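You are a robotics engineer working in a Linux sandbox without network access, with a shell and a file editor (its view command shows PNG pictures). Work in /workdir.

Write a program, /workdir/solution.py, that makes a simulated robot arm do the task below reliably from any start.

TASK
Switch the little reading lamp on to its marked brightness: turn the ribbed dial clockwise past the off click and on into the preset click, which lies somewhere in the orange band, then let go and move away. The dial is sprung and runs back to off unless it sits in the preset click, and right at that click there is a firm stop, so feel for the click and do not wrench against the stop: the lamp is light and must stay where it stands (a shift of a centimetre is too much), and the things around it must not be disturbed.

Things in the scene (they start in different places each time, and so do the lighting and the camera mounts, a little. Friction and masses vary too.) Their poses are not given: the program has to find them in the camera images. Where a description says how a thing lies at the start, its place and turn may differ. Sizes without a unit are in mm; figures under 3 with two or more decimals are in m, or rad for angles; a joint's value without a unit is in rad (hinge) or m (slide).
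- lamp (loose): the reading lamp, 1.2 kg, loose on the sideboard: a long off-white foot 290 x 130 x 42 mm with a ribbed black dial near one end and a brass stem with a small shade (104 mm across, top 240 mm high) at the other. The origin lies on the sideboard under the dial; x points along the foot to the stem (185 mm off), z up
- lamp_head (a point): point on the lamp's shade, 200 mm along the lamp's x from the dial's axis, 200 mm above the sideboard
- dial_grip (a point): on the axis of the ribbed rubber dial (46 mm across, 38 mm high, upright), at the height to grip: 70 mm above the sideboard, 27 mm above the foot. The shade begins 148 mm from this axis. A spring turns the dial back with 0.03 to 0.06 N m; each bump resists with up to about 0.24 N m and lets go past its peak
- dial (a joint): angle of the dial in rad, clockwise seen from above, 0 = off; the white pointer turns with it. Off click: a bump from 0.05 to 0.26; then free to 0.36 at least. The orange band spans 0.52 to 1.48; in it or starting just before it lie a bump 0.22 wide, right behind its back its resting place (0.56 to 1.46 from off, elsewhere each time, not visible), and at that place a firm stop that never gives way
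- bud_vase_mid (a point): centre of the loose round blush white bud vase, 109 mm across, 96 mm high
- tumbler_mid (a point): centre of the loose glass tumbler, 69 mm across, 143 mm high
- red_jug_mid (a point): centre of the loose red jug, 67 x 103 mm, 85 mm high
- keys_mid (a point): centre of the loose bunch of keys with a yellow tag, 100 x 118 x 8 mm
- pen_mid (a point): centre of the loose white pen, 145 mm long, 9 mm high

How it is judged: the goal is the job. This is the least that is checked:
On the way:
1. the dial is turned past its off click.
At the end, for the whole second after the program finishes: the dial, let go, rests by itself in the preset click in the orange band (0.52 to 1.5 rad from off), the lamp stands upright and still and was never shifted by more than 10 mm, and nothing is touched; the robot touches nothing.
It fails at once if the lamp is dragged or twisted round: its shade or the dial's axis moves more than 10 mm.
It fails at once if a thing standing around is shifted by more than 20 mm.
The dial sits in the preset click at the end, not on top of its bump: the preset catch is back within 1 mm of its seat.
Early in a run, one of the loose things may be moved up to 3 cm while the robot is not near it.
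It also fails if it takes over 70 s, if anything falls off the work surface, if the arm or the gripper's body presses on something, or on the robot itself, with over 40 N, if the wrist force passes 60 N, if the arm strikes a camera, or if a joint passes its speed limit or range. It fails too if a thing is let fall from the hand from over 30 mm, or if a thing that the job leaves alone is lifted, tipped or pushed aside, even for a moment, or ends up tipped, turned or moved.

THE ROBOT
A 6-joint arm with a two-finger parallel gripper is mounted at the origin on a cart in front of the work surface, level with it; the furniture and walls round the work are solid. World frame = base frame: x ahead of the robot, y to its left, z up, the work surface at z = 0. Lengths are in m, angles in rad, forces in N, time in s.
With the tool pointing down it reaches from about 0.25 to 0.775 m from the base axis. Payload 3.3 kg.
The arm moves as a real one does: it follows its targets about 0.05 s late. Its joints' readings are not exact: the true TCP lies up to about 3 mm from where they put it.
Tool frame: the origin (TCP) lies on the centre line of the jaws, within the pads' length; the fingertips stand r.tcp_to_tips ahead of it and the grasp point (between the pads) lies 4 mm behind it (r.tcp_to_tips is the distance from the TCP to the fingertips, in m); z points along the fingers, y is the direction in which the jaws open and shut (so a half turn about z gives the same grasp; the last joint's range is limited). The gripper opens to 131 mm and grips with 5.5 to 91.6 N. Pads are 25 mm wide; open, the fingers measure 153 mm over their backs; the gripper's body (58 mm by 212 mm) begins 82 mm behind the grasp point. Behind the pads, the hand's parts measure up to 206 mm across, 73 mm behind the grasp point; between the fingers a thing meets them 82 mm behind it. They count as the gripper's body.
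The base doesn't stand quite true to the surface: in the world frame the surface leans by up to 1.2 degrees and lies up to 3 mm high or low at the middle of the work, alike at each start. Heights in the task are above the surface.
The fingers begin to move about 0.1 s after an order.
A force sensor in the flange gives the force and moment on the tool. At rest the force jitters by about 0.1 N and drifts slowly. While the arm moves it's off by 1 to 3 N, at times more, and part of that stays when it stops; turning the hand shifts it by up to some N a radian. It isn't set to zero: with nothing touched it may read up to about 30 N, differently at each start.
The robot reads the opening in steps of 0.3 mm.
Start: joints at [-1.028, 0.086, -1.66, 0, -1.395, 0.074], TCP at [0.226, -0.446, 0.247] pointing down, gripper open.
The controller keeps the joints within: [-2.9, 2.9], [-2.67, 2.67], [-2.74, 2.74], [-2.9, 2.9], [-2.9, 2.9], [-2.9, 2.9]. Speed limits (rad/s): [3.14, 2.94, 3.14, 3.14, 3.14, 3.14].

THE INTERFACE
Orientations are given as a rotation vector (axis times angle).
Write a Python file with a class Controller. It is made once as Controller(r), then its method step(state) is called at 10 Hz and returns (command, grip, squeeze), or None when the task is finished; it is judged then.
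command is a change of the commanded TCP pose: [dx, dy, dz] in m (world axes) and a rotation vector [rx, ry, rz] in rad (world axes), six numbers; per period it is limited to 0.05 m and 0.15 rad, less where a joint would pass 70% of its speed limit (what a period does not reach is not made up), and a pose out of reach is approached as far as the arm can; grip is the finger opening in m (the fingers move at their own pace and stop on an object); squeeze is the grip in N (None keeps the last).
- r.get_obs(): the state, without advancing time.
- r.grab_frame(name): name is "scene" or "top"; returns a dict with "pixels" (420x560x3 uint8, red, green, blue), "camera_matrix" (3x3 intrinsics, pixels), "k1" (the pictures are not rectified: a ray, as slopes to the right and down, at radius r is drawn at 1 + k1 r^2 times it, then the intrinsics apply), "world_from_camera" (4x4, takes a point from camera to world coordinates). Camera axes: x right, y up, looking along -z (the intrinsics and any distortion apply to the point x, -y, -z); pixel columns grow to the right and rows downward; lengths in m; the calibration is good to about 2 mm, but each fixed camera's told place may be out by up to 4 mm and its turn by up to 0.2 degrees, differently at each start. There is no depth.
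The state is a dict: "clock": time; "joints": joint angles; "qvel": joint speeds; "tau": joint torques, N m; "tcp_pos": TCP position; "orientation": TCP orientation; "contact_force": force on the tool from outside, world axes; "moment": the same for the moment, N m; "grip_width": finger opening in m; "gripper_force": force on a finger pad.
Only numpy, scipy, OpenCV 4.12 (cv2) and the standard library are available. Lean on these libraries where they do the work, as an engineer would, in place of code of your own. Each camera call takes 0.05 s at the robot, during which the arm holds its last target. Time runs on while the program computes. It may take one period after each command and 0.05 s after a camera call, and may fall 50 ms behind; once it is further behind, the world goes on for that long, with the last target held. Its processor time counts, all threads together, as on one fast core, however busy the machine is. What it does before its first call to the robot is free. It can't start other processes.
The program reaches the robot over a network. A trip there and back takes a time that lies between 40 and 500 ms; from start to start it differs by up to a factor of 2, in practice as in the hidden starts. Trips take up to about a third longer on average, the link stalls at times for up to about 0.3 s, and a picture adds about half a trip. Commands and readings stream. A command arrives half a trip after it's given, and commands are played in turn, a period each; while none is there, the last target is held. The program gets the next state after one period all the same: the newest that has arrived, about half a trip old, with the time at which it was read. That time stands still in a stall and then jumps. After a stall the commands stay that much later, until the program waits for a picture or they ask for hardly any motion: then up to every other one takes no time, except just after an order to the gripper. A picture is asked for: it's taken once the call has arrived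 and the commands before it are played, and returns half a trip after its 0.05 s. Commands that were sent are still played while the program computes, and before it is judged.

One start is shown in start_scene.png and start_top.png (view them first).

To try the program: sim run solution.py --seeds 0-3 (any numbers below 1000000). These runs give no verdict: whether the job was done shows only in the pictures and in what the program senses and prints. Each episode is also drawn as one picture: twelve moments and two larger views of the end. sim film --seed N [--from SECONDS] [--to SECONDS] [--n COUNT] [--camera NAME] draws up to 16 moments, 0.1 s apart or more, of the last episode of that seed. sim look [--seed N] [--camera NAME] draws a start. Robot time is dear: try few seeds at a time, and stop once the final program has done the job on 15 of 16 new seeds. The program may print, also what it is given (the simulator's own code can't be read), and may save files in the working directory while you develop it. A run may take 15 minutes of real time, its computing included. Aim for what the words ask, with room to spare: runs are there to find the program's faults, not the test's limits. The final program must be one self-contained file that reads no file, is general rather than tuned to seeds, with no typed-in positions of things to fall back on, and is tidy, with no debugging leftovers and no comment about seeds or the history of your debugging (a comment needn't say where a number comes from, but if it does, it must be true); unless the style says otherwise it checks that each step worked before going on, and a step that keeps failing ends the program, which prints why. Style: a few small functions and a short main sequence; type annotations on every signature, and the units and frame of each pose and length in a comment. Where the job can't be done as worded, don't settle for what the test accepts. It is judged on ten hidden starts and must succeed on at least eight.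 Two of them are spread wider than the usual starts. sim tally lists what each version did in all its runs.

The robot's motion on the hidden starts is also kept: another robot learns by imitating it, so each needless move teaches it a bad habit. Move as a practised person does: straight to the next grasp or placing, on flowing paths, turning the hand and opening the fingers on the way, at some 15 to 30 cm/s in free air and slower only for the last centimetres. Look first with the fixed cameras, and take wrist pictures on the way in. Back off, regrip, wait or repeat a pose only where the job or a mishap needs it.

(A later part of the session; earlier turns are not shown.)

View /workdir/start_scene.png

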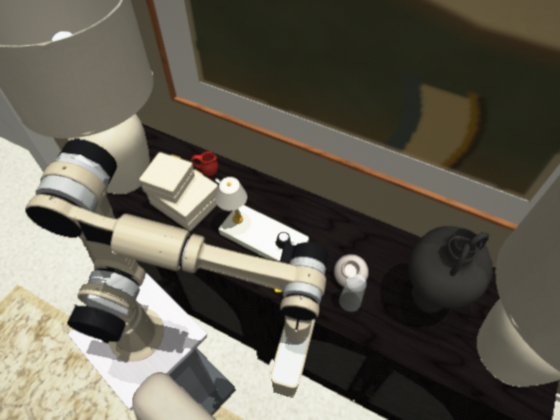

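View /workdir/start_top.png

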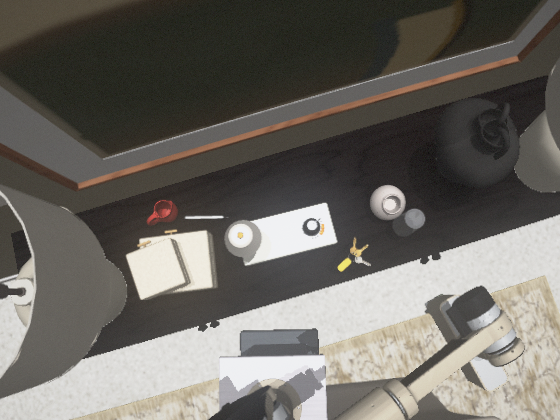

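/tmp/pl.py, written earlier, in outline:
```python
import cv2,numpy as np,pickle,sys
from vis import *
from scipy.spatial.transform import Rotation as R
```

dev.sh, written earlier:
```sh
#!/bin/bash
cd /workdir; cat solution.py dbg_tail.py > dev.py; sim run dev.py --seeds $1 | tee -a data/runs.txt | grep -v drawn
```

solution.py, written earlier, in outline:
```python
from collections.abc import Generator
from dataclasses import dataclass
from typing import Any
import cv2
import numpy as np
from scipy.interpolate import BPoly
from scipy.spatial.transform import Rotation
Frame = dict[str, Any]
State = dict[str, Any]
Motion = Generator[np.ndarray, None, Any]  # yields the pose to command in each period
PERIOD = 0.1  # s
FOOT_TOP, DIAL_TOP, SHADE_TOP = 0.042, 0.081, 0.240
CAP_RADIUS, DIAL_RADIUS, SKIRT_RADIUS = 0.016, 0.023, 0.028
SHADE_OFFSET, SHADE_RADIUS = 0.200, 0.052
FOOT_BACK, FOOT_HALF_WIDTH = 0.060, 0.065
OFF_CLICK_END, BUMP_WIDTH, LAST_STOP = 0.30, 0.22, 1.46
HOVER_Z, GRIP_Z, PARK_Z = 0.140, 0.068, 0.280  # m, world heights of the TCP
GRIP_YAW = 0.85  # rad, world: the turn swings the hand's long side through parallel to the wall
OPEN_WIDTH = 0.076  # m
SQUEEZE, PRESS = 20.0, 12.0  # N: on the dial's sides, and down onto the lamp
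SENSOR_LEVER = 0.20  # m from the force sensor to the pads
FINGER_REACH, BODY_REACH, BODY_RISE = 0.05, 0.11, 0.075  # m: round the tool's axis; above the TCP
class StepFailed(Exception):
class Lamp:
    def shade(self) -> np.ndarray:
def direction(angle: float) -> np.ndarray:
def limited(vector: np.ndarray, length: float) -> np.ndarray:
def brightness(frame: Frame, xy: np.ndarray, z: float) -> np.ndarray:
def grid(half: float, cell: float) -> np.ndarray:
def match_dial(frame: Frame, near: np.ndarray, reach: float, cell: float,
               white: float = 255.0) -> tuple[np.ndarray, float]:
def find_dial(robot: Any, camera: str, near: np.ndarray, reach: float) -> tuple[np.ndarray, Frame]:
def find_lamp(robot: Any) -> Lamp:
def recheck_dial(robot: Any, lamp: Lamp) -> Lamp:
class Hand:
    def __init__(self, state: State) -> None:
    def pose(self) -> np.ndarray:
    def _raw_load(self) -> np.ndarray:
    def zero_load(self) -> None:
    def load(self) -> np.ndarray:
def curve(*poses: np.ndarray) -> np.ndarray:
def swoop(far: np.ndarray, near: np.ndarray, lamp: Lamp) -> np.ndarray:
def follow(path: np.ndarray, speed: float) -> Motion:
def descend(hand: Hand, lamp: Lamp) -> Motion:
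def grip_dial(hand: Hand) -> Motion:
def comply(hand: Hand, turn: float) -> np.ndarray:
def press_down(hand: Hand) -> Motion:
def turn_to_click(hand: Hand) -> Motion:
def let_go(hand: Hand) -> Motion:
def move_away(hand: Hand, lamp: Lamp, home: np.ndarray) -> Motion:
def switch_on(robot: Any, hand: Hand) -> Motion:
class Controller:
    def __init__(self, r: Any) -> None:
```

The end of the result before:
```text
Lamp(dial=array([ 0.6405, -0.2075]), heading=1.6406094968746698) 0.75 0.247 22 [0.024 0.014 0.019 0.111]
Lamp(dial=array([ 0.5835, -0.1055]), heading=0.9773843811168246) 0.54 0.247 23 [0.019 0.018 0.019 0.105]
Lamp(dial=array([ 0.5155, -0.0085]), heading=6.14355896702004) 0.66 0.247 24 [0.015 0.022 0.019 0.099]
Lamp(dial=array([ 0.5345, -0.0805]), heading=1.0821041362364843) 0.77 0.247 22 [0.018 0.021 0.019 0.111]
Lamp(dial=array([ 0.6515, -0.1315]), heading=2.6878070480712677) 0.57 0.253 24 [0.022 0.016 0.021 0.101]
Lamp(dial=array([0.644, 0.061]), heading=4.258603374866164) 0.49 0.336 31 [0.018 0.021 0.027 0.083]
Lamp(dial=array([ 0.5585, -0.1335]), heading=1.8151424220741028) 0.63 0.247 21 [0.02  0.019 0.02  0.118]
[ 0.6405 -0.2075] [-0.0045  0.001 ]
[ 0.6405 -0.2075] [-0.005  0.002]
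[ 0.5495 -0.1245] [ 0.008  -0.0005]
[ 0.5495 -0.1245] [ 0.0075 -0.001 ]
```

```bash
cd /workdir; ./dev.sh 0-1; cat > /tmp/r.py <<'E'
import sys; sys.path.insert(0,'/tmp')
from pl import *
import solution as S
np.set_printoptions(precision=1,suppress=True,linewidth=200)
cols=[];rows=[]
def foot(f,c,h):
    # sub-degree heading from the foot's edges
    from scipy.optimize import minimize
    def cost(p):
        a=h+p[0]/100; d=S.direction(a); n=S.direction(a+np.pi/2); u=np.linspace(-0.05,0.13,60)[:,None,None]
        v=np.linspace(0,0.008,5)[None,:,None]; tot=0
        for s in(1,-1):
            e=s*(0.065+p[1+(s>0)]/1e3)
            g=lambda w:np.minimum(S.brightness(f,c+u*d+w*n,0.042),130).mean()
            tot+=g(e-s*v)-g(e+s*v)
        return -tot
    r=minimize(cost,[0,0,0],method='Nelder-Mead',options=dict(initial_simplex=np.vstack([np.zeros(3),np.eye(3)*2]),xatol=.03,fatol=.01)); return h+r.x[0]/100
for k in sys.argv[1:]:
    log,fr=pickle.load(open(f'data/r{k}.pkl','rb'))
    A=lambda k:np.array([l[k] for l in log]); t=A('clock'); ph=A('ph')
    print(k,[(str(p),float(round(t[ph==p][0],1))) for p in dict.fromkeys(ph)])
    class Rb:
        def __init__(s,f): s.f=f
        def grab_frame(s,n): return s.f
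    tops=[f for p,n,f,o in fr if n=='top']; sc=[f for p,n,f,o in fr if n=='scene']
    L0=S.find_lamp(Rb(tops[0])); 
    try:
        L1=S.find_lamp(Rb(tops[-1])); L0.heading=foot(tops[0],L0.dial,L0.heading); L1.heading=foot(tops[-1],L1.dial,L1.heading)
        print('  dial',L0.dial*1e3,'hd %.0f'%np.degrees(L0.heading),'shift dial',(L1.dial-L0.dial)*1e3,'shade',(L1.shade-L0.shade)*1e3)
    except Exception as e: print(e); L1=L0
    ds=S.find_dial(Rb(sc[0]),'scene',L0.dial,0.05)[0]
    m=np.isin(ph,['grip_dial','press_down','turn_to_click','let_go']); P=A('pose'); C=A('cmd'); Ld=A('load'); tn=ph=='turn_to_click'
    if not tn.any(): continue
    i0=np.where(m)[0][0]; i1=np.where(tn)[0]; y0=C[i0,3]; ang=y0-P[:,3]
    E=np.array([S.direction(y0),S.direction(y0+np.pi/2)])
    # fixed point of the hand's motion = dial axis
    a=P[i1,3]; Mx=np.vstack([np.c_[a*0+1,a*0,-np.cos(a),np.sin(a)],np.c_[a*0,a*0+1,-np.sin(a),-np.cos(a)]]); so=np.linalg.lstsq(Mx,np.r_[P[i1,0],P[i1,1]],rcond=None)[0]
    print('  tool xy: top-axis',E@(L0.dial-so[:2])*1e3,'scene-axis',E@(ds-so[:2])*1e3,'centring',E@(C[i1[0],:2]-C[i0,:2])*1e3,'e',so[2:]*1e3,'| Fz %.1f..%.1f lat %.1f Mend %.2f ang %.2f dz %.1f'%(Ld[i1,2].min(),Ld[m,2].max(),np.linalg.norm(Ld[m,:2],axis=1).max(),Ld[i1[-1]:i1[-1]+6,3].max(),ang[i1[-1]],1e3*(C[i1[-1],2]-C[i0,2])))
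    W=1800//max(len(sys.argv)-1,2); tt=t[m]; j=np.arange(i1[0],i1[-1]+5)
    cols.append(np.vstack([panel(tt,Ld[m,:3].T,k+' F',W),panel(tt,[Ld[m,3],ang[m]/4,(y0-C[m,3])/4],'Mz, ang/4',W),panel(ang[j],[Ld[j,3]],'Mz(angle)',W),panel(tt,np.r_[(C[m,:3]-C[i0,:3]).T*1e3,[(P[m,2]-C[i0,2])*1e3]],'cmd xyz, z',W),panel(tt,[A('grip_width')[m]*1e3,A('gripper_force')[m],A('w')[m]*1e3],'w,f',W)]))
    rows.append(np.hstack([tops[0]['pixels'][80:320,100:480],tops[-1]['pixels'][80:320,100:480]]+[plan_view(f,L.dial,0.048,0.0004,0.081)[:240,:240] for f,L in ((tops[0],L0),(tops[-1],L1))]))
cv2.imwrite('/tmp/p.png',np.hstack(cols)); cv2.imwrite('/tmp/q.png',np.vstack(rows)[...,::-1])
E
python3 /tmp/r.py $(grep LOG data/runs.txt | tail -2 | awk '{print $2}')
```

View /tmp/p.png

View /tmp/q.png

```text
seed 0: ran (11.87 s, 0.12 s of it while the program computed)
  peaks (forces smoothed over 0.04 s; joint_speed as a share of its limit): {'wrist_N': 19.92, 'joint_speed': 0.24}
  printed:
    Preset click and its stop felt 0.78 rad from off.
    LOG 64714
seed 1: ran (11.53 s, 0.11 s of it while the program computed)
  peaks (forces smoothed over 0.04 s; joint_speed as a share of its limit): {'wrist_N': 12.81, 'joint_speed': 0.22}
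  printed:
    Preset click and its stop felt 0.86 rad from off.
    LOG 86831
2 run
64714 [('follow', 0.0), ('descend', 2.5), ('grip_dial', 3.8), ('press_down', 5.3), ('turn_to_click', 6.0), ('let_go', 8.4), ('move_away/follow', 8.7), ('', 10.2)]
  dial [ 640.5 -207.5] hd 93 shift dial [ 0.5 -0.5] shade [-0.3 -0.5]
  tool xy: top-axis [-0.1 -1.3] scene-axis [-2.   3.1] centring [ 0.3 -0.3] e [ 0.8 -0.1] | Fz 6.7..20.0 lat 9.2 Mend 0.24 ang 0.78 dz -1.9
86831 [('follow', 0.0), ('descend', 2.3), ('grip_dial', 3.6), ('press_down', 5.2), ('turn_to_click', 5.3), ('let_go', 8.0), ('move_away/follow', 8.3), ('', 9.8)]
  dial [ 549.5 -124.5] hd 56 shift dial [ 0.  -0.5] shade [-0.  -0.5]
  tool xy: top-axis [0.4 6.8] scene-axis [5.3 0.5] centring [ 0.4 -3.1] e [-3.6 -0. ] | Fz 4.0..14.0 lat 4.9 Mend 0.27 ang 0.85 dz -1.8
```

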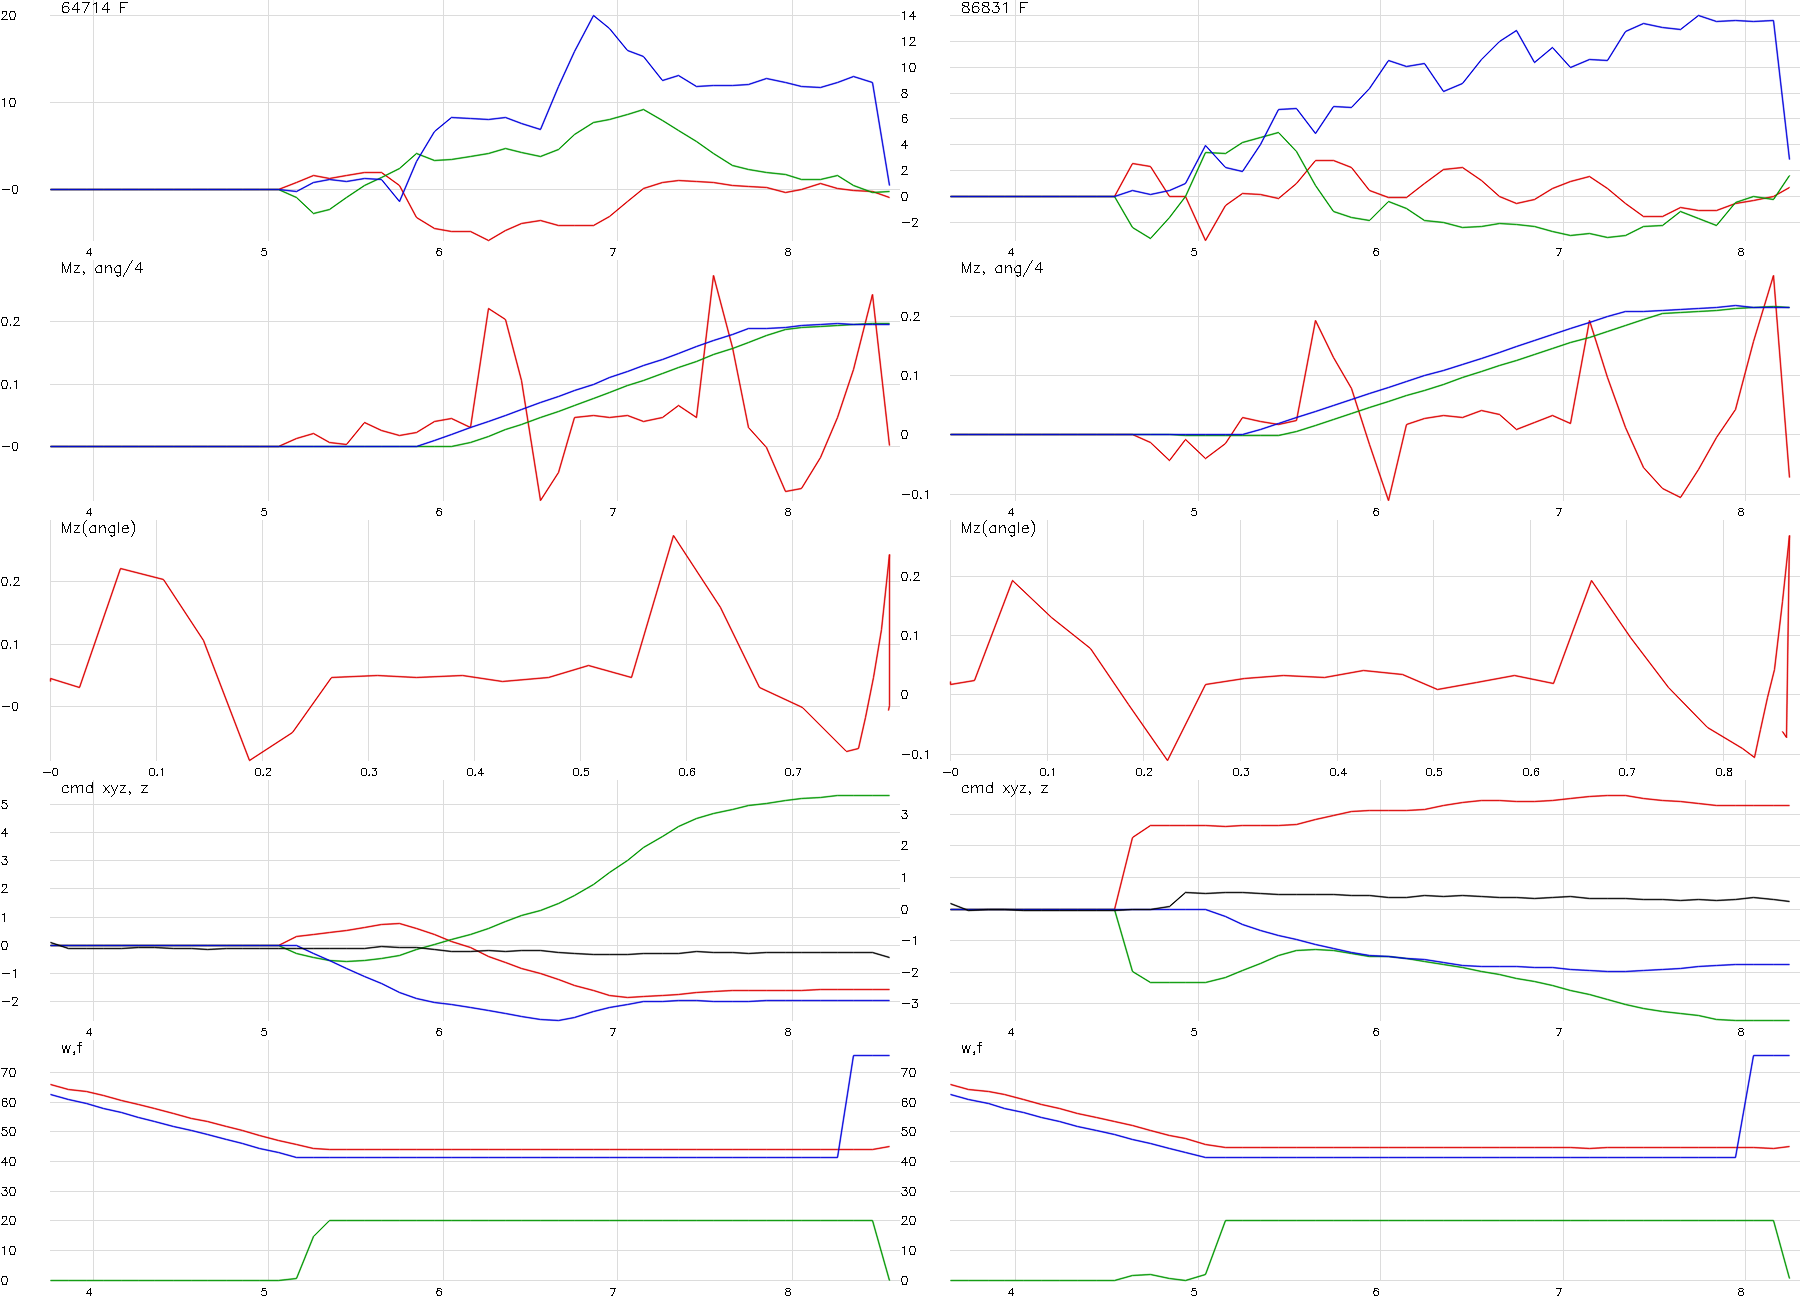

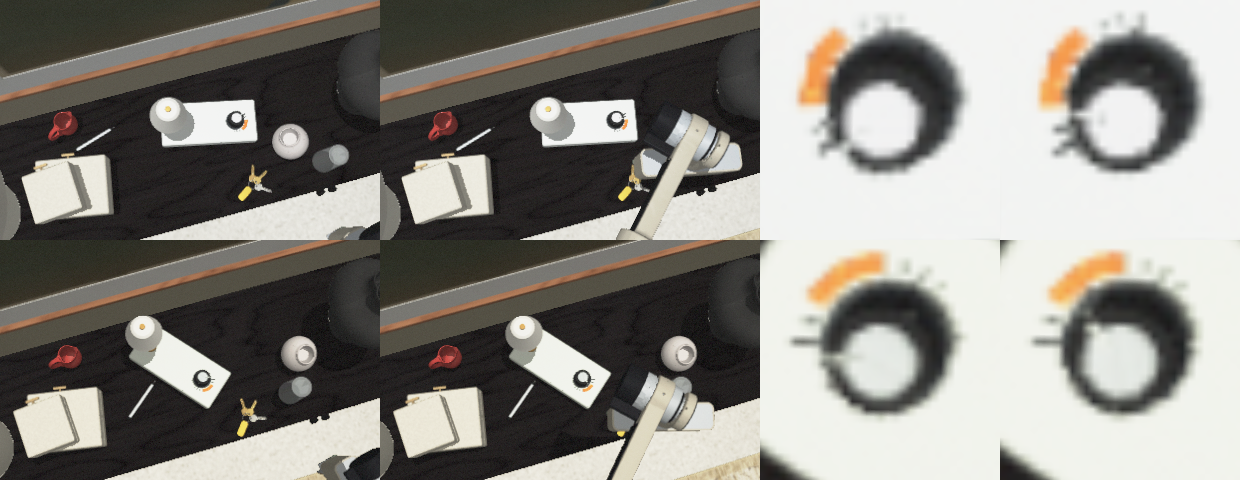

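```bash
cd /workdir; python3 -c "
import pickle,numpy as np
np.set_printoptions(precision=2,suppress=True,linewidth=200)
log,fr=pickle.load(open('data/r64714.pkl','rb'))
L=[l for l in log if l['ph'] in('press_down','turn_to_click','let_go')]; z=log[log.index(L[0])-5] if 0 else [l for l in log if l['ph']=='grip_dial'][-4]
for l in L: print(round(l['clock'],2),(l['cmd']-z['cmd'])[:3]*1e3,(l['pose']-z['cmd'])[:3]*1e3,l['load'],l['contact_force']-z['contact_force'],(l['joints']-z['joints'])*1e3)
"; ./dev.sh 2-5;  python3 /tmp/r.py $(grep LOG data/runs.txt | tail -4 | awk '{print $2}')
```

View /tmp/p.png

View /tmp/q.png

```text
5.26 [ 0.4  -0.41 -0.28] [ 0.15 -0.04 -0.1 ] [ 1.58 -2.7   0.86  0.02] [ 1.29 -2.76  0.72] [-0.09  0.02  0.07 -0.14  0.48  0.12]
5.35 [ 0.46 -0.53 -0.55] [ 0.12 -0.03 -0.11] [ 1.26 -2.22  1.14  0.01] [ 1.18 -1.79  1.01] [-0.04  0.    0.01 -0.21  0.45  0.09]
5.45 [ 0.54 -0.57 -0.83] [ 0.14 -0.05 -0.1 ] [ 1.63 -0.91  0.99  0.  ] [ 1.23 -0.96  0.85] [-0.12  0.    0.05 -0.12  0.48  0.15]
5.55 [ 0.64 -0.55 -1.09] [ 0.13 -0.09 -0.1 ] [1.95 0.47 1.25 0.04] [1.76 0.21 1.11] [-0.2   0.01  0.05 -0.07  0.49  0.15]
5.65 [ 0.74 -0.48 -1.37] [ 0.12 -0.11 -0.05] [2.02 1.4  1.14 0.03] [1.58 1.27 1.  ] [-0.23 -0.08  0.04 -0.05  0.45  0.1 ]
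5.75 [ 0.76 -0.36 -1.67] [ 0.13 -0.1  -0.09] [ 0.45  2.39 -1.3   0.02] [ 0.66  1.93 -1.44] [-0.23  0.05  0.15 -0.02  0.37  0.09]
5.85 [ 0.6  -0.15 -1.89] [ 0.21 -0.15 -0.09] [-3.16  4.2   3.18  0.02] [-2.8   3.73  3.05] [-0.28  0.29  0.52 -0.01  0.24  0.09]
5.95 [ 0.38  0.02 -2.02] [ 0.51 -0.29 -0.16] [-4.4   3.32  6.71  0.04] [-3.37  2.56  6.57] [-0.32  1.01  1.46 -0.1   0.2   0.08]
6.05 [ 0.14  0.19 -2.11] [ 0.58 -0.26 -0.21] [-4.79  3.46  8.33  0.04] [-4.14  2.7   8.19] [-0.27  1.22  1.68 -0.08  0.14  0.12]
6.16 [-0.09  0.38 -2.21] [ 0.56 -0.28 -0.21] [-4.75  3.86  8.18  0.03] [-4.5   4.04  8.05] [-0.3   1.21  1.66 -0.08  0.15 28.05]
6.26 [-0.38  0.59 -2.31] [ 0.55 -0.25 -0.2 ] [-5.76  4.11  8.    0.22] [-5.98  3.86  7.88] [-0.25  1.2   1.66 -0.1   0.06 66.94]
6.36 [-0.62  0.83 -2.4 ] [ 0.57 -0.3  -0.21] [-4.7   4.74  8.27  0.2 ] [-3.81  4.64  8.17] [ -0.33   1.24   1.69  -0.06   0.16 107.3 ]
6.45 [-0.81  1.04 -2.51] [ 0.61 -0.27 -0.19] [-3.91  4.29  7.61  0.11] [-3.61  5.13  7.51] [ -0.28   1.21   1.71  -0.07   0.19 144.44]
6.56 [-0.99  1.23 -2.64] [ 0.79 -0.31 -0.18] [-3.58  3.81  6.86 -0.09] [-4.37  3.59  6.78] [ -0.27   1.19   1.7   -0.05   0.74 188.39]
6.66 [-1.2   1.46 -2.64] [ 0.89 -0.31 -0.25] [-4.11  4.63 11.85 -0.04] [-2.64  6.45 11.78] [ -0.25   1.14   1.47  -0.01   1.34 228.59]
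6.75 [-1.4   1.78 -2.54] [ 0.84 -0.31 -0.3 ] [-4.14  6.29 15.85  0.05] [-3.74  7.58 15.78] [ -0.26   1.1    1.29  -0.05   1.46 265.15]
6.86 [-1.61  2.17 -2.34] [ 0.83 -0.29 -0.34] [-4.15  7.76 20.02  0.05] [-3.56  9.3  19.97] [ -0.24   1.04   1.11  -0.01   1.67 308.73]
6.95 [-1.76  2.57 -2.18] [ 0.78 -0.23 -0.32] [-3.07  8.09 18.49  0.05] [-3.21  9.53 18.45] [ -0.19   0.57   0.41   0.03   2.22 345.73]
7.06 [-1.83  3.   -2.08] [ 0.68 -0.18 -0.32] [-1.35  8.65 15.97  0.05] [-1.35 10.64 15.94] [ -0.2   -0.24  -0.82   0.12   3.31 389.51]
7.15 [-1.83  3.46 -2.  ] [ 0.62 -0.16 -0.29] [ 0.12  9.18 15.22  0.04] [ 0.54 11.59 15.21] [ -0.19  -0.89  -1.74   0.11   4.15 426.67]
7.26 [-1.78  3.85 -1.99] [ 0.55 -0.16 -0.29] [ 0.85  7.88 12.47  0.05] [ 1.22 10.89 12.47] [ -0.19  -1.4   -2.55   0.06   4.87 470.63]
7.35 [-1.73  4.2  -1.96] [ 0.51 -0.16 -0.28] [ 1.08  6.82 13.12  0.07] [ 2.01  9.54 13.13] [ -0.23  -1.71  -2.99   0.09   5.27 507.89]
7.45 [-1.68  4.47 -1.97] [ 0.52 -0.09 -0.23] [ 0.98  5.53 11.78  0.05] [ 1.82  9.02 11.8 ] [ -0.08  -1.98  -3.3    0.01   5.53 548.48]
7.55 [-1.64  4.68 -1.97] [ 0.53  0.01 -0.24] [ 0.82  4.14 11.92  0.27] [ 1.95  8.85 11.95] [  0.1   -2.11  -3.53  -0.07   5.73 588.38]
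7.66 [-1.61  4.82 -1.97] [ 0.48  0.09 -0.25] [ 0.5   2.74 11.93  0.16] [ 1.36  7.41 11.98] [  0.2   -2.23  -3.74  -0.08   5.77 632.57]
7.75 [-1.6   4.93 -1.97] [ 0.46  0.17 -0.29] [ 0.35  2.29 12.06  0.03] [ 0.9   7.49 12.11] [  0.32  -2.22  -3.81  -0.1    5.76 669.89]
7.85 [-1.58  5.03 -1.95] [ 0.48  0.23 -0.26] [ 0.29  2.03 12.75 -0.  ] [ 1.92  7.24 12.82] [  0.41  -2.28  -3.85  -0.09   5.79 710.21]
7.96 [-1.6   5.12 -1.94] [ 0.45  0.3  -0.26] [-0.32  1.71 12.33 -0.07] [ 0.18  6.88 12.41] [  0.51  -2.36  -3.96  -0.11   5.77 752.31]
8.05 [-1.6   5.18 -1.95] [ 0.44  0.34 -0.25] [-0.01  1.19 11.85 -0.07] [ 1.37  7.16 11.93] [  0.58  -2.42  -4.04  -0.16   5.76 763.26]
8.16 [-1.56  5.24 -1.95] [ 0.44  0.36 -0.26] [ 0.71  1.17 11.67 -0.02] [ 1.94  6.75 11.75] [  0.59  -2.44  -4.09  -0.1    5.82 769.84]
8.26 [-1.55  5.32 -1.95] [ 0.45  0.32 -0.26] [ 0.2   1.64 12.32  0.05] [ 1.76  6.89 12.41] [  0.56  -2.51  -4.21  -0.14   6.   777.67]
8.35 [-1.55  5.32 -1.95] [ 0.45  0.37 -0.26] [-0.05  0.52 12.99  0.12] [ 0.69  5.35 13.07] [  0.63  -2.51  -4.22  -0.15   5.99 784.84]
8.46 [-1.55  5.32 -1.95] [ 0.46  0.38 -0.26] [-0.15 -0.28 12.27  0.24] [ 1.11  5.5  12.36] [  0.68  -2.51  -4.22  -0.21   6.   793.13]
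8.56 [-1.55  5.32 -1.95] [ 0.34  0.45 -0.44] [-0.83 -0.18  0.44  0.  ] [0.32 4.44 0.53] [  0.69  -2.38  -4.41  -0.12   6.   793.21]
seed 2: ran (12.77 s, 0.17 s of it while the program computed)
  peaks (forces smoothed over 0.04 s; joint_speed as a share of its limit): {'wrist_N': 22.48, 'joint_speed': 0.2}
  printed:
    Preset click and its stop felt 1.11 rad from off.
    LOG 35584
seed 3: ran (11.65 s, 0.14 s of it while the program computed)
  peaks (forces smoothed over 0.04 s; joint_speed as a share of its limit): {'wrist_N': 12.83, 'joint_speed': 0.2}
  printed:
    Preset click and its stop felt 0.68 rad from off.
    LOG 89780
seed 4: ran (13.69 s, 0.19 s of it while the program computed)
  peaks (forces smoothed over 0.04 s; joint_speed as a share of its limit): {'wrist_N': 29.45, 'joint_speed': 0.21}
  printed:
    Preset click and its stop felt 1.12 rad from off.
    LOG 4293
seed 5: ran (13.0 s, 0.09 s of it while the program computed)
  peaks (forces smoothed over 0.04 s; joint_speed as a share of its limit): {'wrist_N': 21.03, 'joint_speed': 0.18}
  printed:
    Preset click and its stop felt 0.66 rad from off.
    LOG 46144
4 run
35584 [('follow', 0.0), ('descend', 2.6), ('grip_dial', 3.9), ('press_down', 5.4), ('turn_to_click', 6.0), ('let_go', 9.2), ('move_away/follow', 9.5), ('', 11.0)]
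  dial [498.  -17.5] hd 351 shift dial [0.5 0.5] shade [0.4 0.1]
  tool xy: top-axis [-0.3 -1.9] scene-axis [0.2 5.2] centring [-0.1 -1. ] e [-0.1 -0.1] | Fz 5.1..21.7 lat 6.4 Mend 0.34 ang 1.10 dz -2.0
89780 [('follow', 0.0), ('descend', 2.4), ('grip_dial', 3.6), ('press_down', 5.2), ('turn_to_click', 5.7), ('let_go', 8.1), ('move_away/follow', 8.4), ('', 9.9)]
  dial [514. -91.] hd 61 shift dial [ 0.5 -0.5] shade [-0.5  0. ]
  tool xy: top-axis [-4.5 -0.9] scene-axis [-0.2  0.3] centring [-0.2  0.6] e [2.5 0.1] | Fz 4.4..13.1 lat 4.9 Mend 0.31 ang 0.67 dz -2.3
4293 [('follow', 0.0), ('descend', 2.7), ('grip_dial', 4.0), ('press_down', 5.7), ('turn_to_click', 6.6), ('let_go', 10.1), ('move_away/follow', 10.4), ('', 12.0)]
  dial [ 650.  -156.5] hd 149 shift dial [-1.5 -0.5] shade [-1.5 -0.5]
  tool xy: top-axis [-4.1  3.6] scene-axis [0.1 3.3] centring [ 0.9 -2.1] e [1.7 0.1] | Fz 10.5..28.5 lat 9.5 Mend 0.32 ang 1.11 dz 0.4
46144 [('follow', 0.0), ('descend', 3.3), ('grip_dial', 4.6), ('press_down', 6.2), ('turn_to_click', 6.9), ('let_go', 9.2), ('move_away/follow', 9.5), ('', 11.3)]
the top camera does not show the dial (match 0.41)
  tool xy: top-axis [-0.5  3. ] scene-axis [0.5 2.6] centring [-0.5 -1.2] e [-0.6 -2. ] | Fz 5.1..20.2 lat 7.6 Mend 0.31 ang 0.65 dz -2.4
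```

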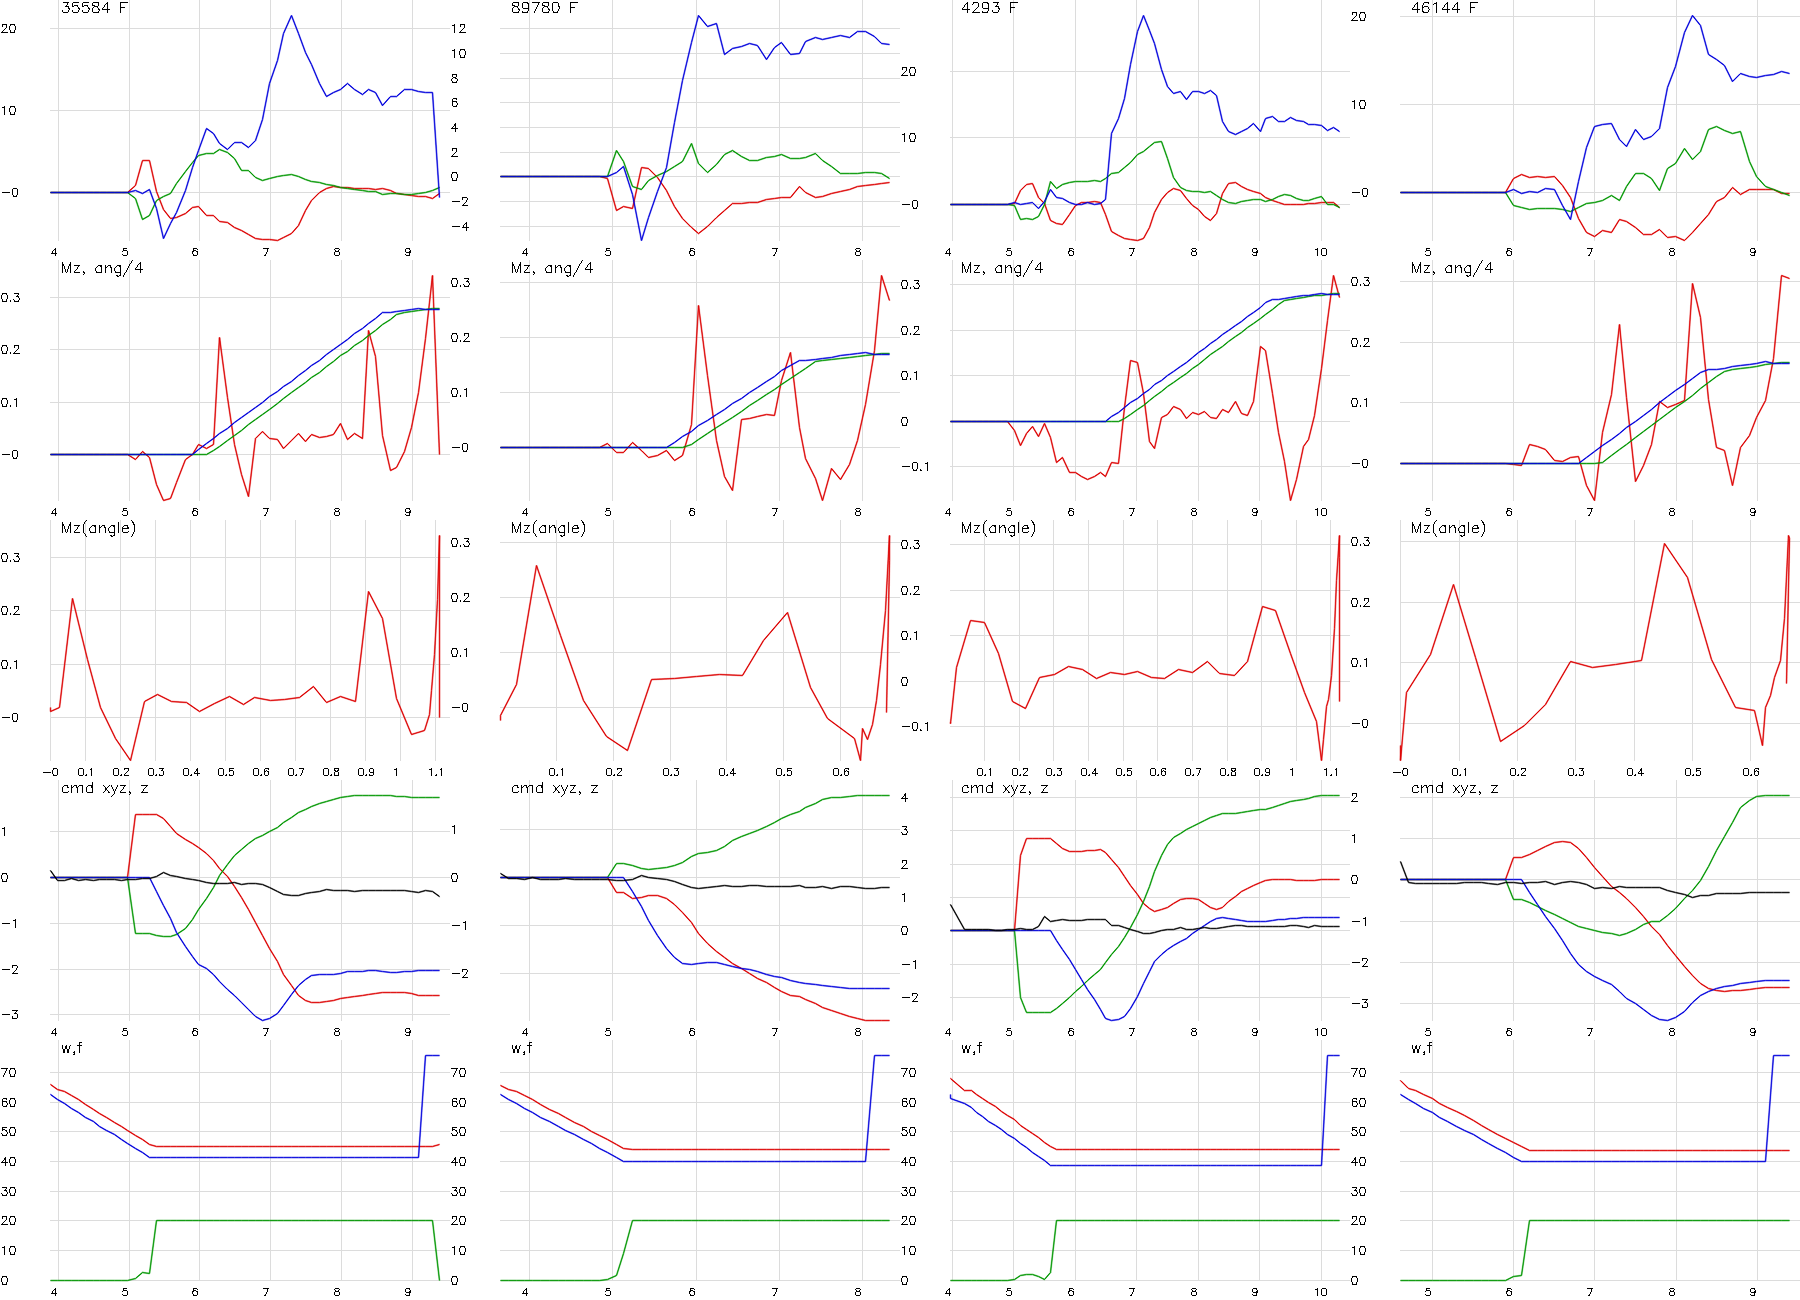

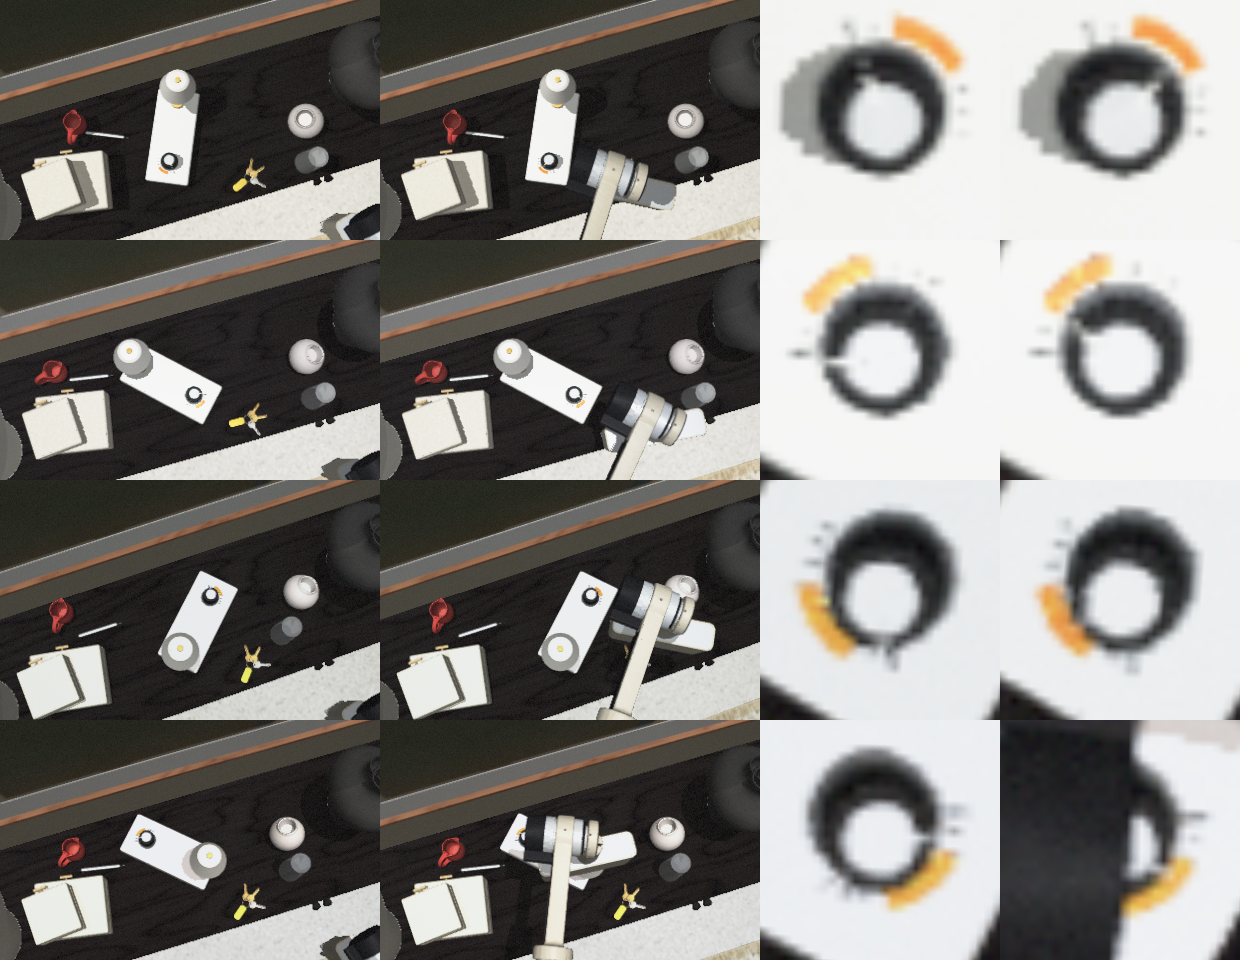

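```bash
cd /workdir; python3 -c "
import pickle,numpy as np
np.set_printoptions(precision=2,suppress=True,linewidth=200)
for k in (64714,89780,4293):
  log,fr=pickle.load(open(f'data/r{k}.pkl','rb'))
  i=[j for j,l in enumerate(log) if l['ph']=='let_go'][0]; z=log[i]
  for l in log[i-2:i+9]+log[-2:]: print(round(l['clock'],2),l['ph'],(l['cmd']-z['cmd'])[:3]*1e3,(l['pose']-z['cmd'])[:3]*1e3,l['load'],l['grip_width'])
log,fr=pickle.load(open('data/r4293.pkl','rb'))
z=[l for l in log if l['ph']=='grip_dial'][3]
for l in log:
  if 4.8<l['clock']<9: print(round(l['clock'],2),(l['cmd']-z['cmd'])[:3]*1e3,(l['pose']-z['cmd'])[:3]*1e3,l['load'],(l['joints']-z['joints'])*1e3,l['tau']-z['tau'])
"
```

```text
8.16 turn_to_click [-0.01 -0.08 -0.01] [ 1.99 -4.96  1.69] [ 0.71  1.17 11.67 -0.02] 0.044148
8.26 turn_to_click [0. 0. 0.] [ 2.   -4.99  1.69] [ 0.2   1.64 12.32  0.05] 0.044148
8.35 let_go [0. 0. 0.] [ 2.01 -4.95  1.68] [-0.05  0.52 12.99  0.12] 0.044148
8.46 let_go [0. 0. 0.] [ 2.01 -4.94  1.68] [-0.15 -0.28 12.27  0.24] 0.044148
8.56 let_go [0. 0. 0.] [ 1.9  -4.87  1.51] [-0.83 -0.18  0.44  0.  ] 0.044997
8.66 move_away/follow [-0.02 -0.01  4.54] [ 0.46 -4.29  0.23] [-0.62 -0.1  -0.55 -0.01] 0.061977
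8.75 move_away/follow [-0.33 -0.2  18.14] [-0.4  -3.02 -0.87] [-0.38  0.03 -0.22 -0.03] 0.073863
8.85 move_away/follow [-1.81 -1.11 40.76] [ 0.24 -1.93  0.63] [-0.45  0.11 -1.09 -0.01] 0.075844
8.96 move_away/follow [-5.56 -3.43 67.61] [-2.54 -0.45  9.56] [-0.69  0.01 -1.96  0.01] 0.075844
9.06 move_away/follow [-12.13  -7.47  93.69] [-3.45 -0.25 29.92] [-0.51 -0.15 -0.18 -0.02] 0.076127
9.15 move_away/follow [-22.24 -13.7  118.14] [-4.21 -0.17 54.82] [-0.22  0.22  0.58 -0.01] 0.076127
10.05 move_away/follow [-171.47 -105.63  213.95] [-142.67  -88.2   205.11] [-0.77  0.1  -0.28 -0.  ] 0.076127
10.15  [-171.47 -105.63  213.95] [-158.96  -98.33  212.06] [-0.82 -0.15 -0.2  -0.03] 0.076127
7.94 turn_to_click [ 0.04 -0.02  0.01] [ 1.84 -0.27  2.1 ] [-0.78  0.27 11.78  0.01] 0.044148
8.03 turn_to_click [0. 0. 0.] [ 1.82 -0.26  2.08] [-0.73  0.37 11.75  0.08] 0.044148
8.14 let_go [0. 0. 0.] [ 1.83 -0.24  2.08] [-0.63  0.35 11.34  0.18] 0.044148
8.23 let_go [0. 0. 0.] [ 1.82 -0.21  2.1 ] [-0.57  0.24 10.83  0.31] 0.044148
8.33 let_go [0. 0. 0.] [ 1.83 -0.22  2.1 ] [-0.5  -0.1  10.73  0.27] 0.044148
8.44 move_away/follow [-0.01 -0.02  4.52] [ 0.88 -0.1   1.37] [-0.01  0.12  0.36 -0.01] 0.056882999999999996
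8.54 move_away/follow [-0.23 -0.3  18.07] [ 0.37 -0.02  1.  ] [-0.12  0.05 -0.59 -0.01] 0.073014
8.64 move_away/follow [-1.28 -1.64 40.61] [ 0.46 -0.05  1.27] [ 0.12 -0.   -1.06  0.01] 0.075561
8.74 move_away/follow [-3.94 -5.03 67.37] [-2.8   0.24  6.41] [-0.36  0.13 -2.45  0.  ] 0.075844
8.83 move_away/follow [ -8.59 -10.97  93.4 ] [-3.76  0.38 21.89] [-0.03  0.08 -0.86 -0.01] 0.076127
8.94 move_away/follow [-15.75 -20.13 117.86] [-3.8  -0.6  49.58] [ 0.12  0.18 -0.89 -0.01] 0.076127
9.84 move_away/follow [-122.96 -157.09  214.31] [-104.17 -132.37  203.52] [-0.3  -0.03 -0.12 -0.01] 0.076127
9.93  [-122.96 -157.09  214.31] [-114.96 -145.62  209.02] [-0.4  -0.23  1.78 -0.01] 0.076127
9.9 turn_to_click [-0.01 -0.06  0.  ] [ 0.8  -4.58 -0.24] [ 0.02  0.82 11.99  0.01] 0.044148
10.01 turn_to_click [0. 0. 0.] [ 0.79 -4.56 -0.26] [ 0.27  1.19 11.87  0.12] 0.044148
10.11 let_go [0. 0. 0.] [ 0.82 -4.51 -0.26] [ 0.19 -0.11 11.04  0.22] 0.044148
10.21 let_go [0. 0. 0.] [ 0.85 -4.47 -0.25] [ 0.25 -0.03 11.52  0.32] 0.044148
10.31 let_go [0. 0. 0.] [ 0.79 -4.57 -0.26] [-0.5  -0.51 10.9   0.27] 0.044148
10.4 move_away/follow [-0.01 -0.01  4.46] [ 0.53 -4.53 -0.56] [-0.16 -0.34 -0.37 -0.05] 0.055185
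10.51 move_away/follow [-0.21 -0.15 17.85] [ 0.37 -3.66 -0.85] [ 0.04 -0.12  0.11 -0.04] 0.073014
10.6 move_away/follow [-1.12 -0.79 40.14] [-0.01 -2.48 -0.71] [ 0.26 -0.02 -1.07 -0.05] 0.075561
10.7 move_away/follow [-3.39 -2.37 66.77] [-3.21 -0.98  3.92] [ 0.1  -0.11 -2.9  -0.03] 0.075844
10.81 move_away/follow [-7.27 -5.1  93.11] [-4.19 -0.58 22.46] [ 0.08 -0.13 -2.04 -0.04] 0.076127
10.9 move_away/follow [-13.29  -9.32 118.85] [-3.82 -0.64 46.43] [ 0.18 -0.16 -0.73 -0.04] 0.076127
11.91 move_away/follow [-166.66 -116.89  211.61] [-141.47  -96.83  213.78] [-0.16 -0.27  1.15 -0.04] 0.076127
12.01  [-166.66 -116.89  211.61] [-157.13 -108.02  214.07] [-0.26 -0.25  1.09 -0.04] 0.076127
4.81 [0. 0. 0.] [-0.06 -0.16  0.03] [0. 0. 0. 0.] [-0.06  0.02 -0.01 -0.03 -0.    0.15] [-0.04 -4.03  0.42 -0.14 -0.14 -0.05]
4.91 [0. 0. 0.] [-0.03 -0.15  0.06] [0. 0. 0. 0.] [-0.03 -0.02  0.01 -0.03  0.    0.16] [-0.06 -4.84  0.47 -0.14 -0.17 -0.08]
5.01 [0. 0. 0.] [-0.04 -0.15  0.05] [ 0.02 -0.15  0.3  -0.02] [-0.04 -0.    0.03 -0.03 -0.02  0.16] [-0.09 -5.62  0.58 -0.17 -0.18 -0.06]
5.11 [ 2.25 -1.98  0.  ] [ 0.26 -0.24  0.08] [ 2.05 -2.36 -0.07 -0.05] [-0.07 -0.04  0.04 -0.08  0.84  0.16] [-0.08 -6.43  0.68 -0.19 -0.74 -0.02]
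5.21 [ 2.76 -2.43  0.  ] [ 0.32 -0.22  0.06] [ 2.94 -2.16  0.04 -0.03] [-0.02  0.01  0.05 -0.07  1.    0.17] [-0.09 -7.17  0.71 -0.18 -1.08 -0.04]
5.31 [ 2.76 -2.43  0.  ] [ 0.3  -0.23  0.04] [ 3.12 -2.32  0.2  -0.01] [-0.06  0.01  0.02 -0.05  1.03  0.16] [-0.07 -8.    0.73 -0.18 -1.34 -0.04]
5.4 [ 2.76 -2.43  0.  ] [ 0.45 -0.26  0.12] [ 0.94 -1.87 -0.65 -0.03] [-0.05  0.17  0.45 -0.07  0.9   0.2 ] [-6.82 14.23 15.72 -0.23 -2.94 -0.58]
5.51 [ 2.76 -2.43  0.  ] [ 2.76 -0.65  0.42] [ 0.11 -0.07  0.38 -0.01] [-0.03  4.13  7.22 -0.03 -0.19 -1.26] [-9.74  4.08  9.86 -0.27 -3.88 -0.73]
5.6 [ 2.76 -2.43  0.  ] [ 2.59 -0.55  0.28] [-2.55  3.35  2.25 -0.04] [ 0.03  6.13 10.01  0.07 -3.77 -1.89] [-11.55   3.98  11.37  -0.28  -2.69  -0.77]
5.7 [ 2.61 -2.31 -0.28] [ 2.66 -0.57  0.32] [-2.96  2.4   0.98 -0.09] [ 0.03  6.39 10.48  0.03 -4.16 -2.05] [-14.18   6.73  12.71  -0.34  -2.72  -0.81]
5.8 [ 2.46 -2.16 -0.56] [ 2.78 -0.67  0.33] [-3.07  2.93  0.78 -0.08] [-0.09  6.62 10.89  0.04 -4.21 -2.32] [-15.74   6.58  12.78  -0.36  -2.79  -0.81]
5.91 [ 2.38 -2.   -0.85] [ 2.95 -1.19  0.33] [-1.54  3.32  0.25 -0.11] [-0.82  7.06 11.55  0.09 -4.11 -2.47] [-15.84   5.83  12.34  -0.39  -2.86  -0.83]
6.01 [ 2.37 -1.82 -1.15] [ 2.98 -1.65  0.31] [-0.28  3.44  0.   -0.11] [-1.5   7.26 11.84  0.11 -4.03 -2.48] [-15.87   5.81  11.08  -0.47  -2.56  -0.83]
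6.11 [ 2.38 -1.65 -1.45] [ 2.92 -1.9   0.32] [ 0.19  3.41 -0.01 -0.12] [-1.87  7.26 11.85  0.09 -4.03 -2.46] [-15.96   5.14   8.92  -0.5   -2.08  -0.78]
6.2 [ 2.4  -1.48 -1.74] [ 2.9  -2.    0.35] [ 0.31  3.45  0.19 -0.13] [-2.04  7.22 11.85  0.11 -4.04 -2.44] [-16.01   5.2    6.81  -0.58  -1.51  -0.7 ]
6.31 [ 2.41 -1.31 -2.04] [ 2.9  -2.04  0.36] [ 0.32  3.49 -0.06 -0.12] [-2.09  7.22 11.86  0.11 -4.06 -2.43] [-15.73   5.89   4.26  -0.61  -0.73  -0.56]
6.41 [ 2.43 -1.14 -2.34] [ 2.89 -2.04  0.34] [ 0.29  3.39  0.14 -0.11] [-2.09  7.23 11.83  0.1  -4.05 -2.46] [-15.14   6.95   1.69  -0.68   0.15  -0.38]
6.5 [ 2.34 -0.94 -2.62] [ 2.96 -1.99  0.33] [-1.64  3.92  0.65 -0.12] [-2.01  7.25 11.85  0.13 -3.9  -2.45] [-14.38   8.19  -0.84  -0.72   0.89  -0.2 ]
6.6 [ 2.13 -0.71 -2.66] [ 2.96 -2.04  0.15] [-4.19  4.56 10.61 -0.09] [-2.05  7.32 11.54  0.06 -3.34 -1.92] [-12.62  10.36  -3.1   -0.78   1.64  -0.15]
6.71 [ 1.89 -0.48 -2.64] [ 3.01 -2.06  0.16] [-4.81  4.73 12.84 -0.09] [-2.06  7.27 11.48  0.03 -3.11 -1.63] [-12.11  10.03  -4.09  -0.75   1.91  -0.13]
6.81 [ 1.63 -0.2  -2.54] [ 2.99 -2.07  0.12] [-5.25  5.54 15.92  0.03] [-2.07  7.2  11.29  0.03 -2.92 17.95] [-11.4    7.37  -5.56  -0.79   2.07   0.08]
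6.91 [ 1.36  0.11 -2.32] [ 2.93 -2.05  0.03] [-5.33  6.19 20.96  0.13] [-2.05  7.17 11.03  0.   -2.75 56.62] [-10.76   4.32  -7.18  -0.77   2.21   0.15]
7.01 [ 1.09  0.49 -1.97] [ 2.87 -1.99 -0.  ] [-5.41  7.5  25.98  0.13] [-2.01  7.07 10.79  0.06 -2.65 96.64] [-9.9   0.78 -8.85 -0.77  2.29  0.17]
7.11 [ 0.84  0.89 -1.56] [ 2.79 -1.97 -0.07] [-5.17  7.99 28.48  0.06] [ -2.     7.02  10.58   0.07  -2.56 137.19] [ -8.94  -3.29 -10.54  -0.76   2.29   0.1 ]
7.21 [ 0.66  1.32 -1.2 ] [ 2.73 -1.99 -0.07] [-3.5   8.67 26.11 -0.04] [ -2.05   6.53   9.83   0.09  -1.87 178.01] [ -7.7   -3.69 -10.21  -0.74   1.72  -0.02]
7.3 [ 0.6   1.78 -0.9 ] [ 2.65 -1.91 -0.03] [-1.29  9.21 24.19 -0.06] [ -1.99   5.74   8.7    0.17  -0.91 215.18] [-6.51 -4.79 -9.66 -0.78  1.11 -0.02]
7.4 [ 0.63  2.25 -0.69] [ 2.59 -1.89  0.02] [ 0.63  9.46 20.34  0.01] [ -1.98   4.95   7.6    0.17   0.1  255.57] [-5.08 -6.11 -9.31 -0.77  0.44  0.05]
7.51 [ 0.72  2.6  -0.55] [ 2.51 -1.87  0.06] [ 1.78  6.9  17.68  0.01] [ -1.94   4.35   6.74   0.11   0.79 299.47] [-4.23 -7.37 -8.99 -0.76 -0.    0.05]
7.61 [ 0.83  2.8  -0.43] [ 2.46 -1.71  0.04] [ 2.33  3.98 16.67  0.03] [ -1.7    4.08   6.29   0.05   1.07 340.15] [-2.79 -8.16 -8.81 -0.76 -0.3   0.06]
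7.71 [ 0.93  2.92 -0.31] [ 2.48 -1.66  0.11] [ 1.99  2.48 17.    0.02] [ -1.59   3.95   6.24  -0.03   1.09 380.79] [-1.93 -8.6  -8.57 -0.73 -0.46  0.07]
7.81 [ 0.98  3.02 -0.21] [ 2.46 -1.58  0.05] [ 0.9   2.01 15.72  0.01] [ -1.46   3.99   6.16  -0.04   1.11 421.24] [-1.54 -8.25 -7.87 -0.77 -0.61  0.07]
7.91 [ 0.97  3.11 -0.09] [ 2.43 -1.5   0.05] [-0.16  1.88 16.91  0.02] [ -1.36   3.98   6.15  -0.05   1.   461.49] [-1.39 -8.07 -7.16 -0.77 -0.79  0.08]
8.01 [0.93 3.21 0.03] [ 2.45 -1.43  0.06] [-0.86  1.94 16.95  0.01] [ -1.26   3.98   6.18  -0.03   0.97 501.64] [-1.28 -8.3  -6.84 -0.76 -0.92  0.08]
8.11 [0.83 3.3  0.15] [ 2.48 -1.39  0.09] [-1.85  1.77 16.61  0.02] [ -1.16   3.96   6.21  -0.09   0.96 541.79] [-1.19 -9.2  -6.88 -0.76 -1.    0.07]
8.21 [0.71 3.4  0.28] [ 2.46 -1.32  0.07] [-2.5   1.91 17.15  0.01] [ -1.08   3.96   6.16  -0.06   0.92 581.92] [ -1.14 -10.4   -7.2   -0.72  -1.08   0.06]
8.3 [0.64 3.46 0.39] [ 2.41 -1.26  0.07] [-1.45  1.29 16.32  0.  ] [ -1.     3.82   5.93  -0.08   1.   618.74] [-1.06 -9.98 -6.79 -0.74 -1.12  0.08]
8.4 [0.72 3.5  0.4 ] [ 2.3  -1.19  0.09] [ 1.58  0.75 12.41  0.03] [ -0.86   3.53   5.53  -0.2    1.08 658.81] [ -1.3  -10.95  -7.05  -0.67  -1.16   0.04]
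8.5 [0.87 3.51 0.37] [ 2.27 -1.15  0.15] [ 3.15  0.24 10.97  0.02] [ -0.78   3.28   5.28  -0.26   1.19 698.89] [ -1.27 -11.62  -7.24  -0.65  -1.19   0.07]
8.61 [1.04 3.52 0.33] [ 2.27 -1.06  0.17] [ 3.25  0.12 10.46  0.04] [ -0.66   3.21   5.21  -0.26   1.18 742.36] [ -1.29 -10.97  -6.76  -0.67  -1.28   0.04]
8.7 [1.17 3.53 0.31] [ 2.26 -0.99  0.16] [ 2.68  0.34 11.    0.02] [ -0.56   3.21   5.18  -0.26   1.16 779.05] [-1.3  -9.32 -5.76 -0.63 -1.32  0.07]
8.81 [1.28 3.56 0.29] [ 2.27 -0.93  0.14] [ 2.19  0.53 11.39  0.01] [ -0.46   3.25   5.2   -0.24   1.13 822.44] [-1.46 -7.48 -4.51 -0.62 -1.43  0.08]
8.9 [1.37 3.59 0.3 ] [ 2.26 -0.89  0.14] [ 1.84  0.69 12.14  0.04] [ -0.4    3.22   5.16  -0.27   1.12 859.14] [-1.52 -6.32 -3.68 -0.63 -1.49  0.07]
```

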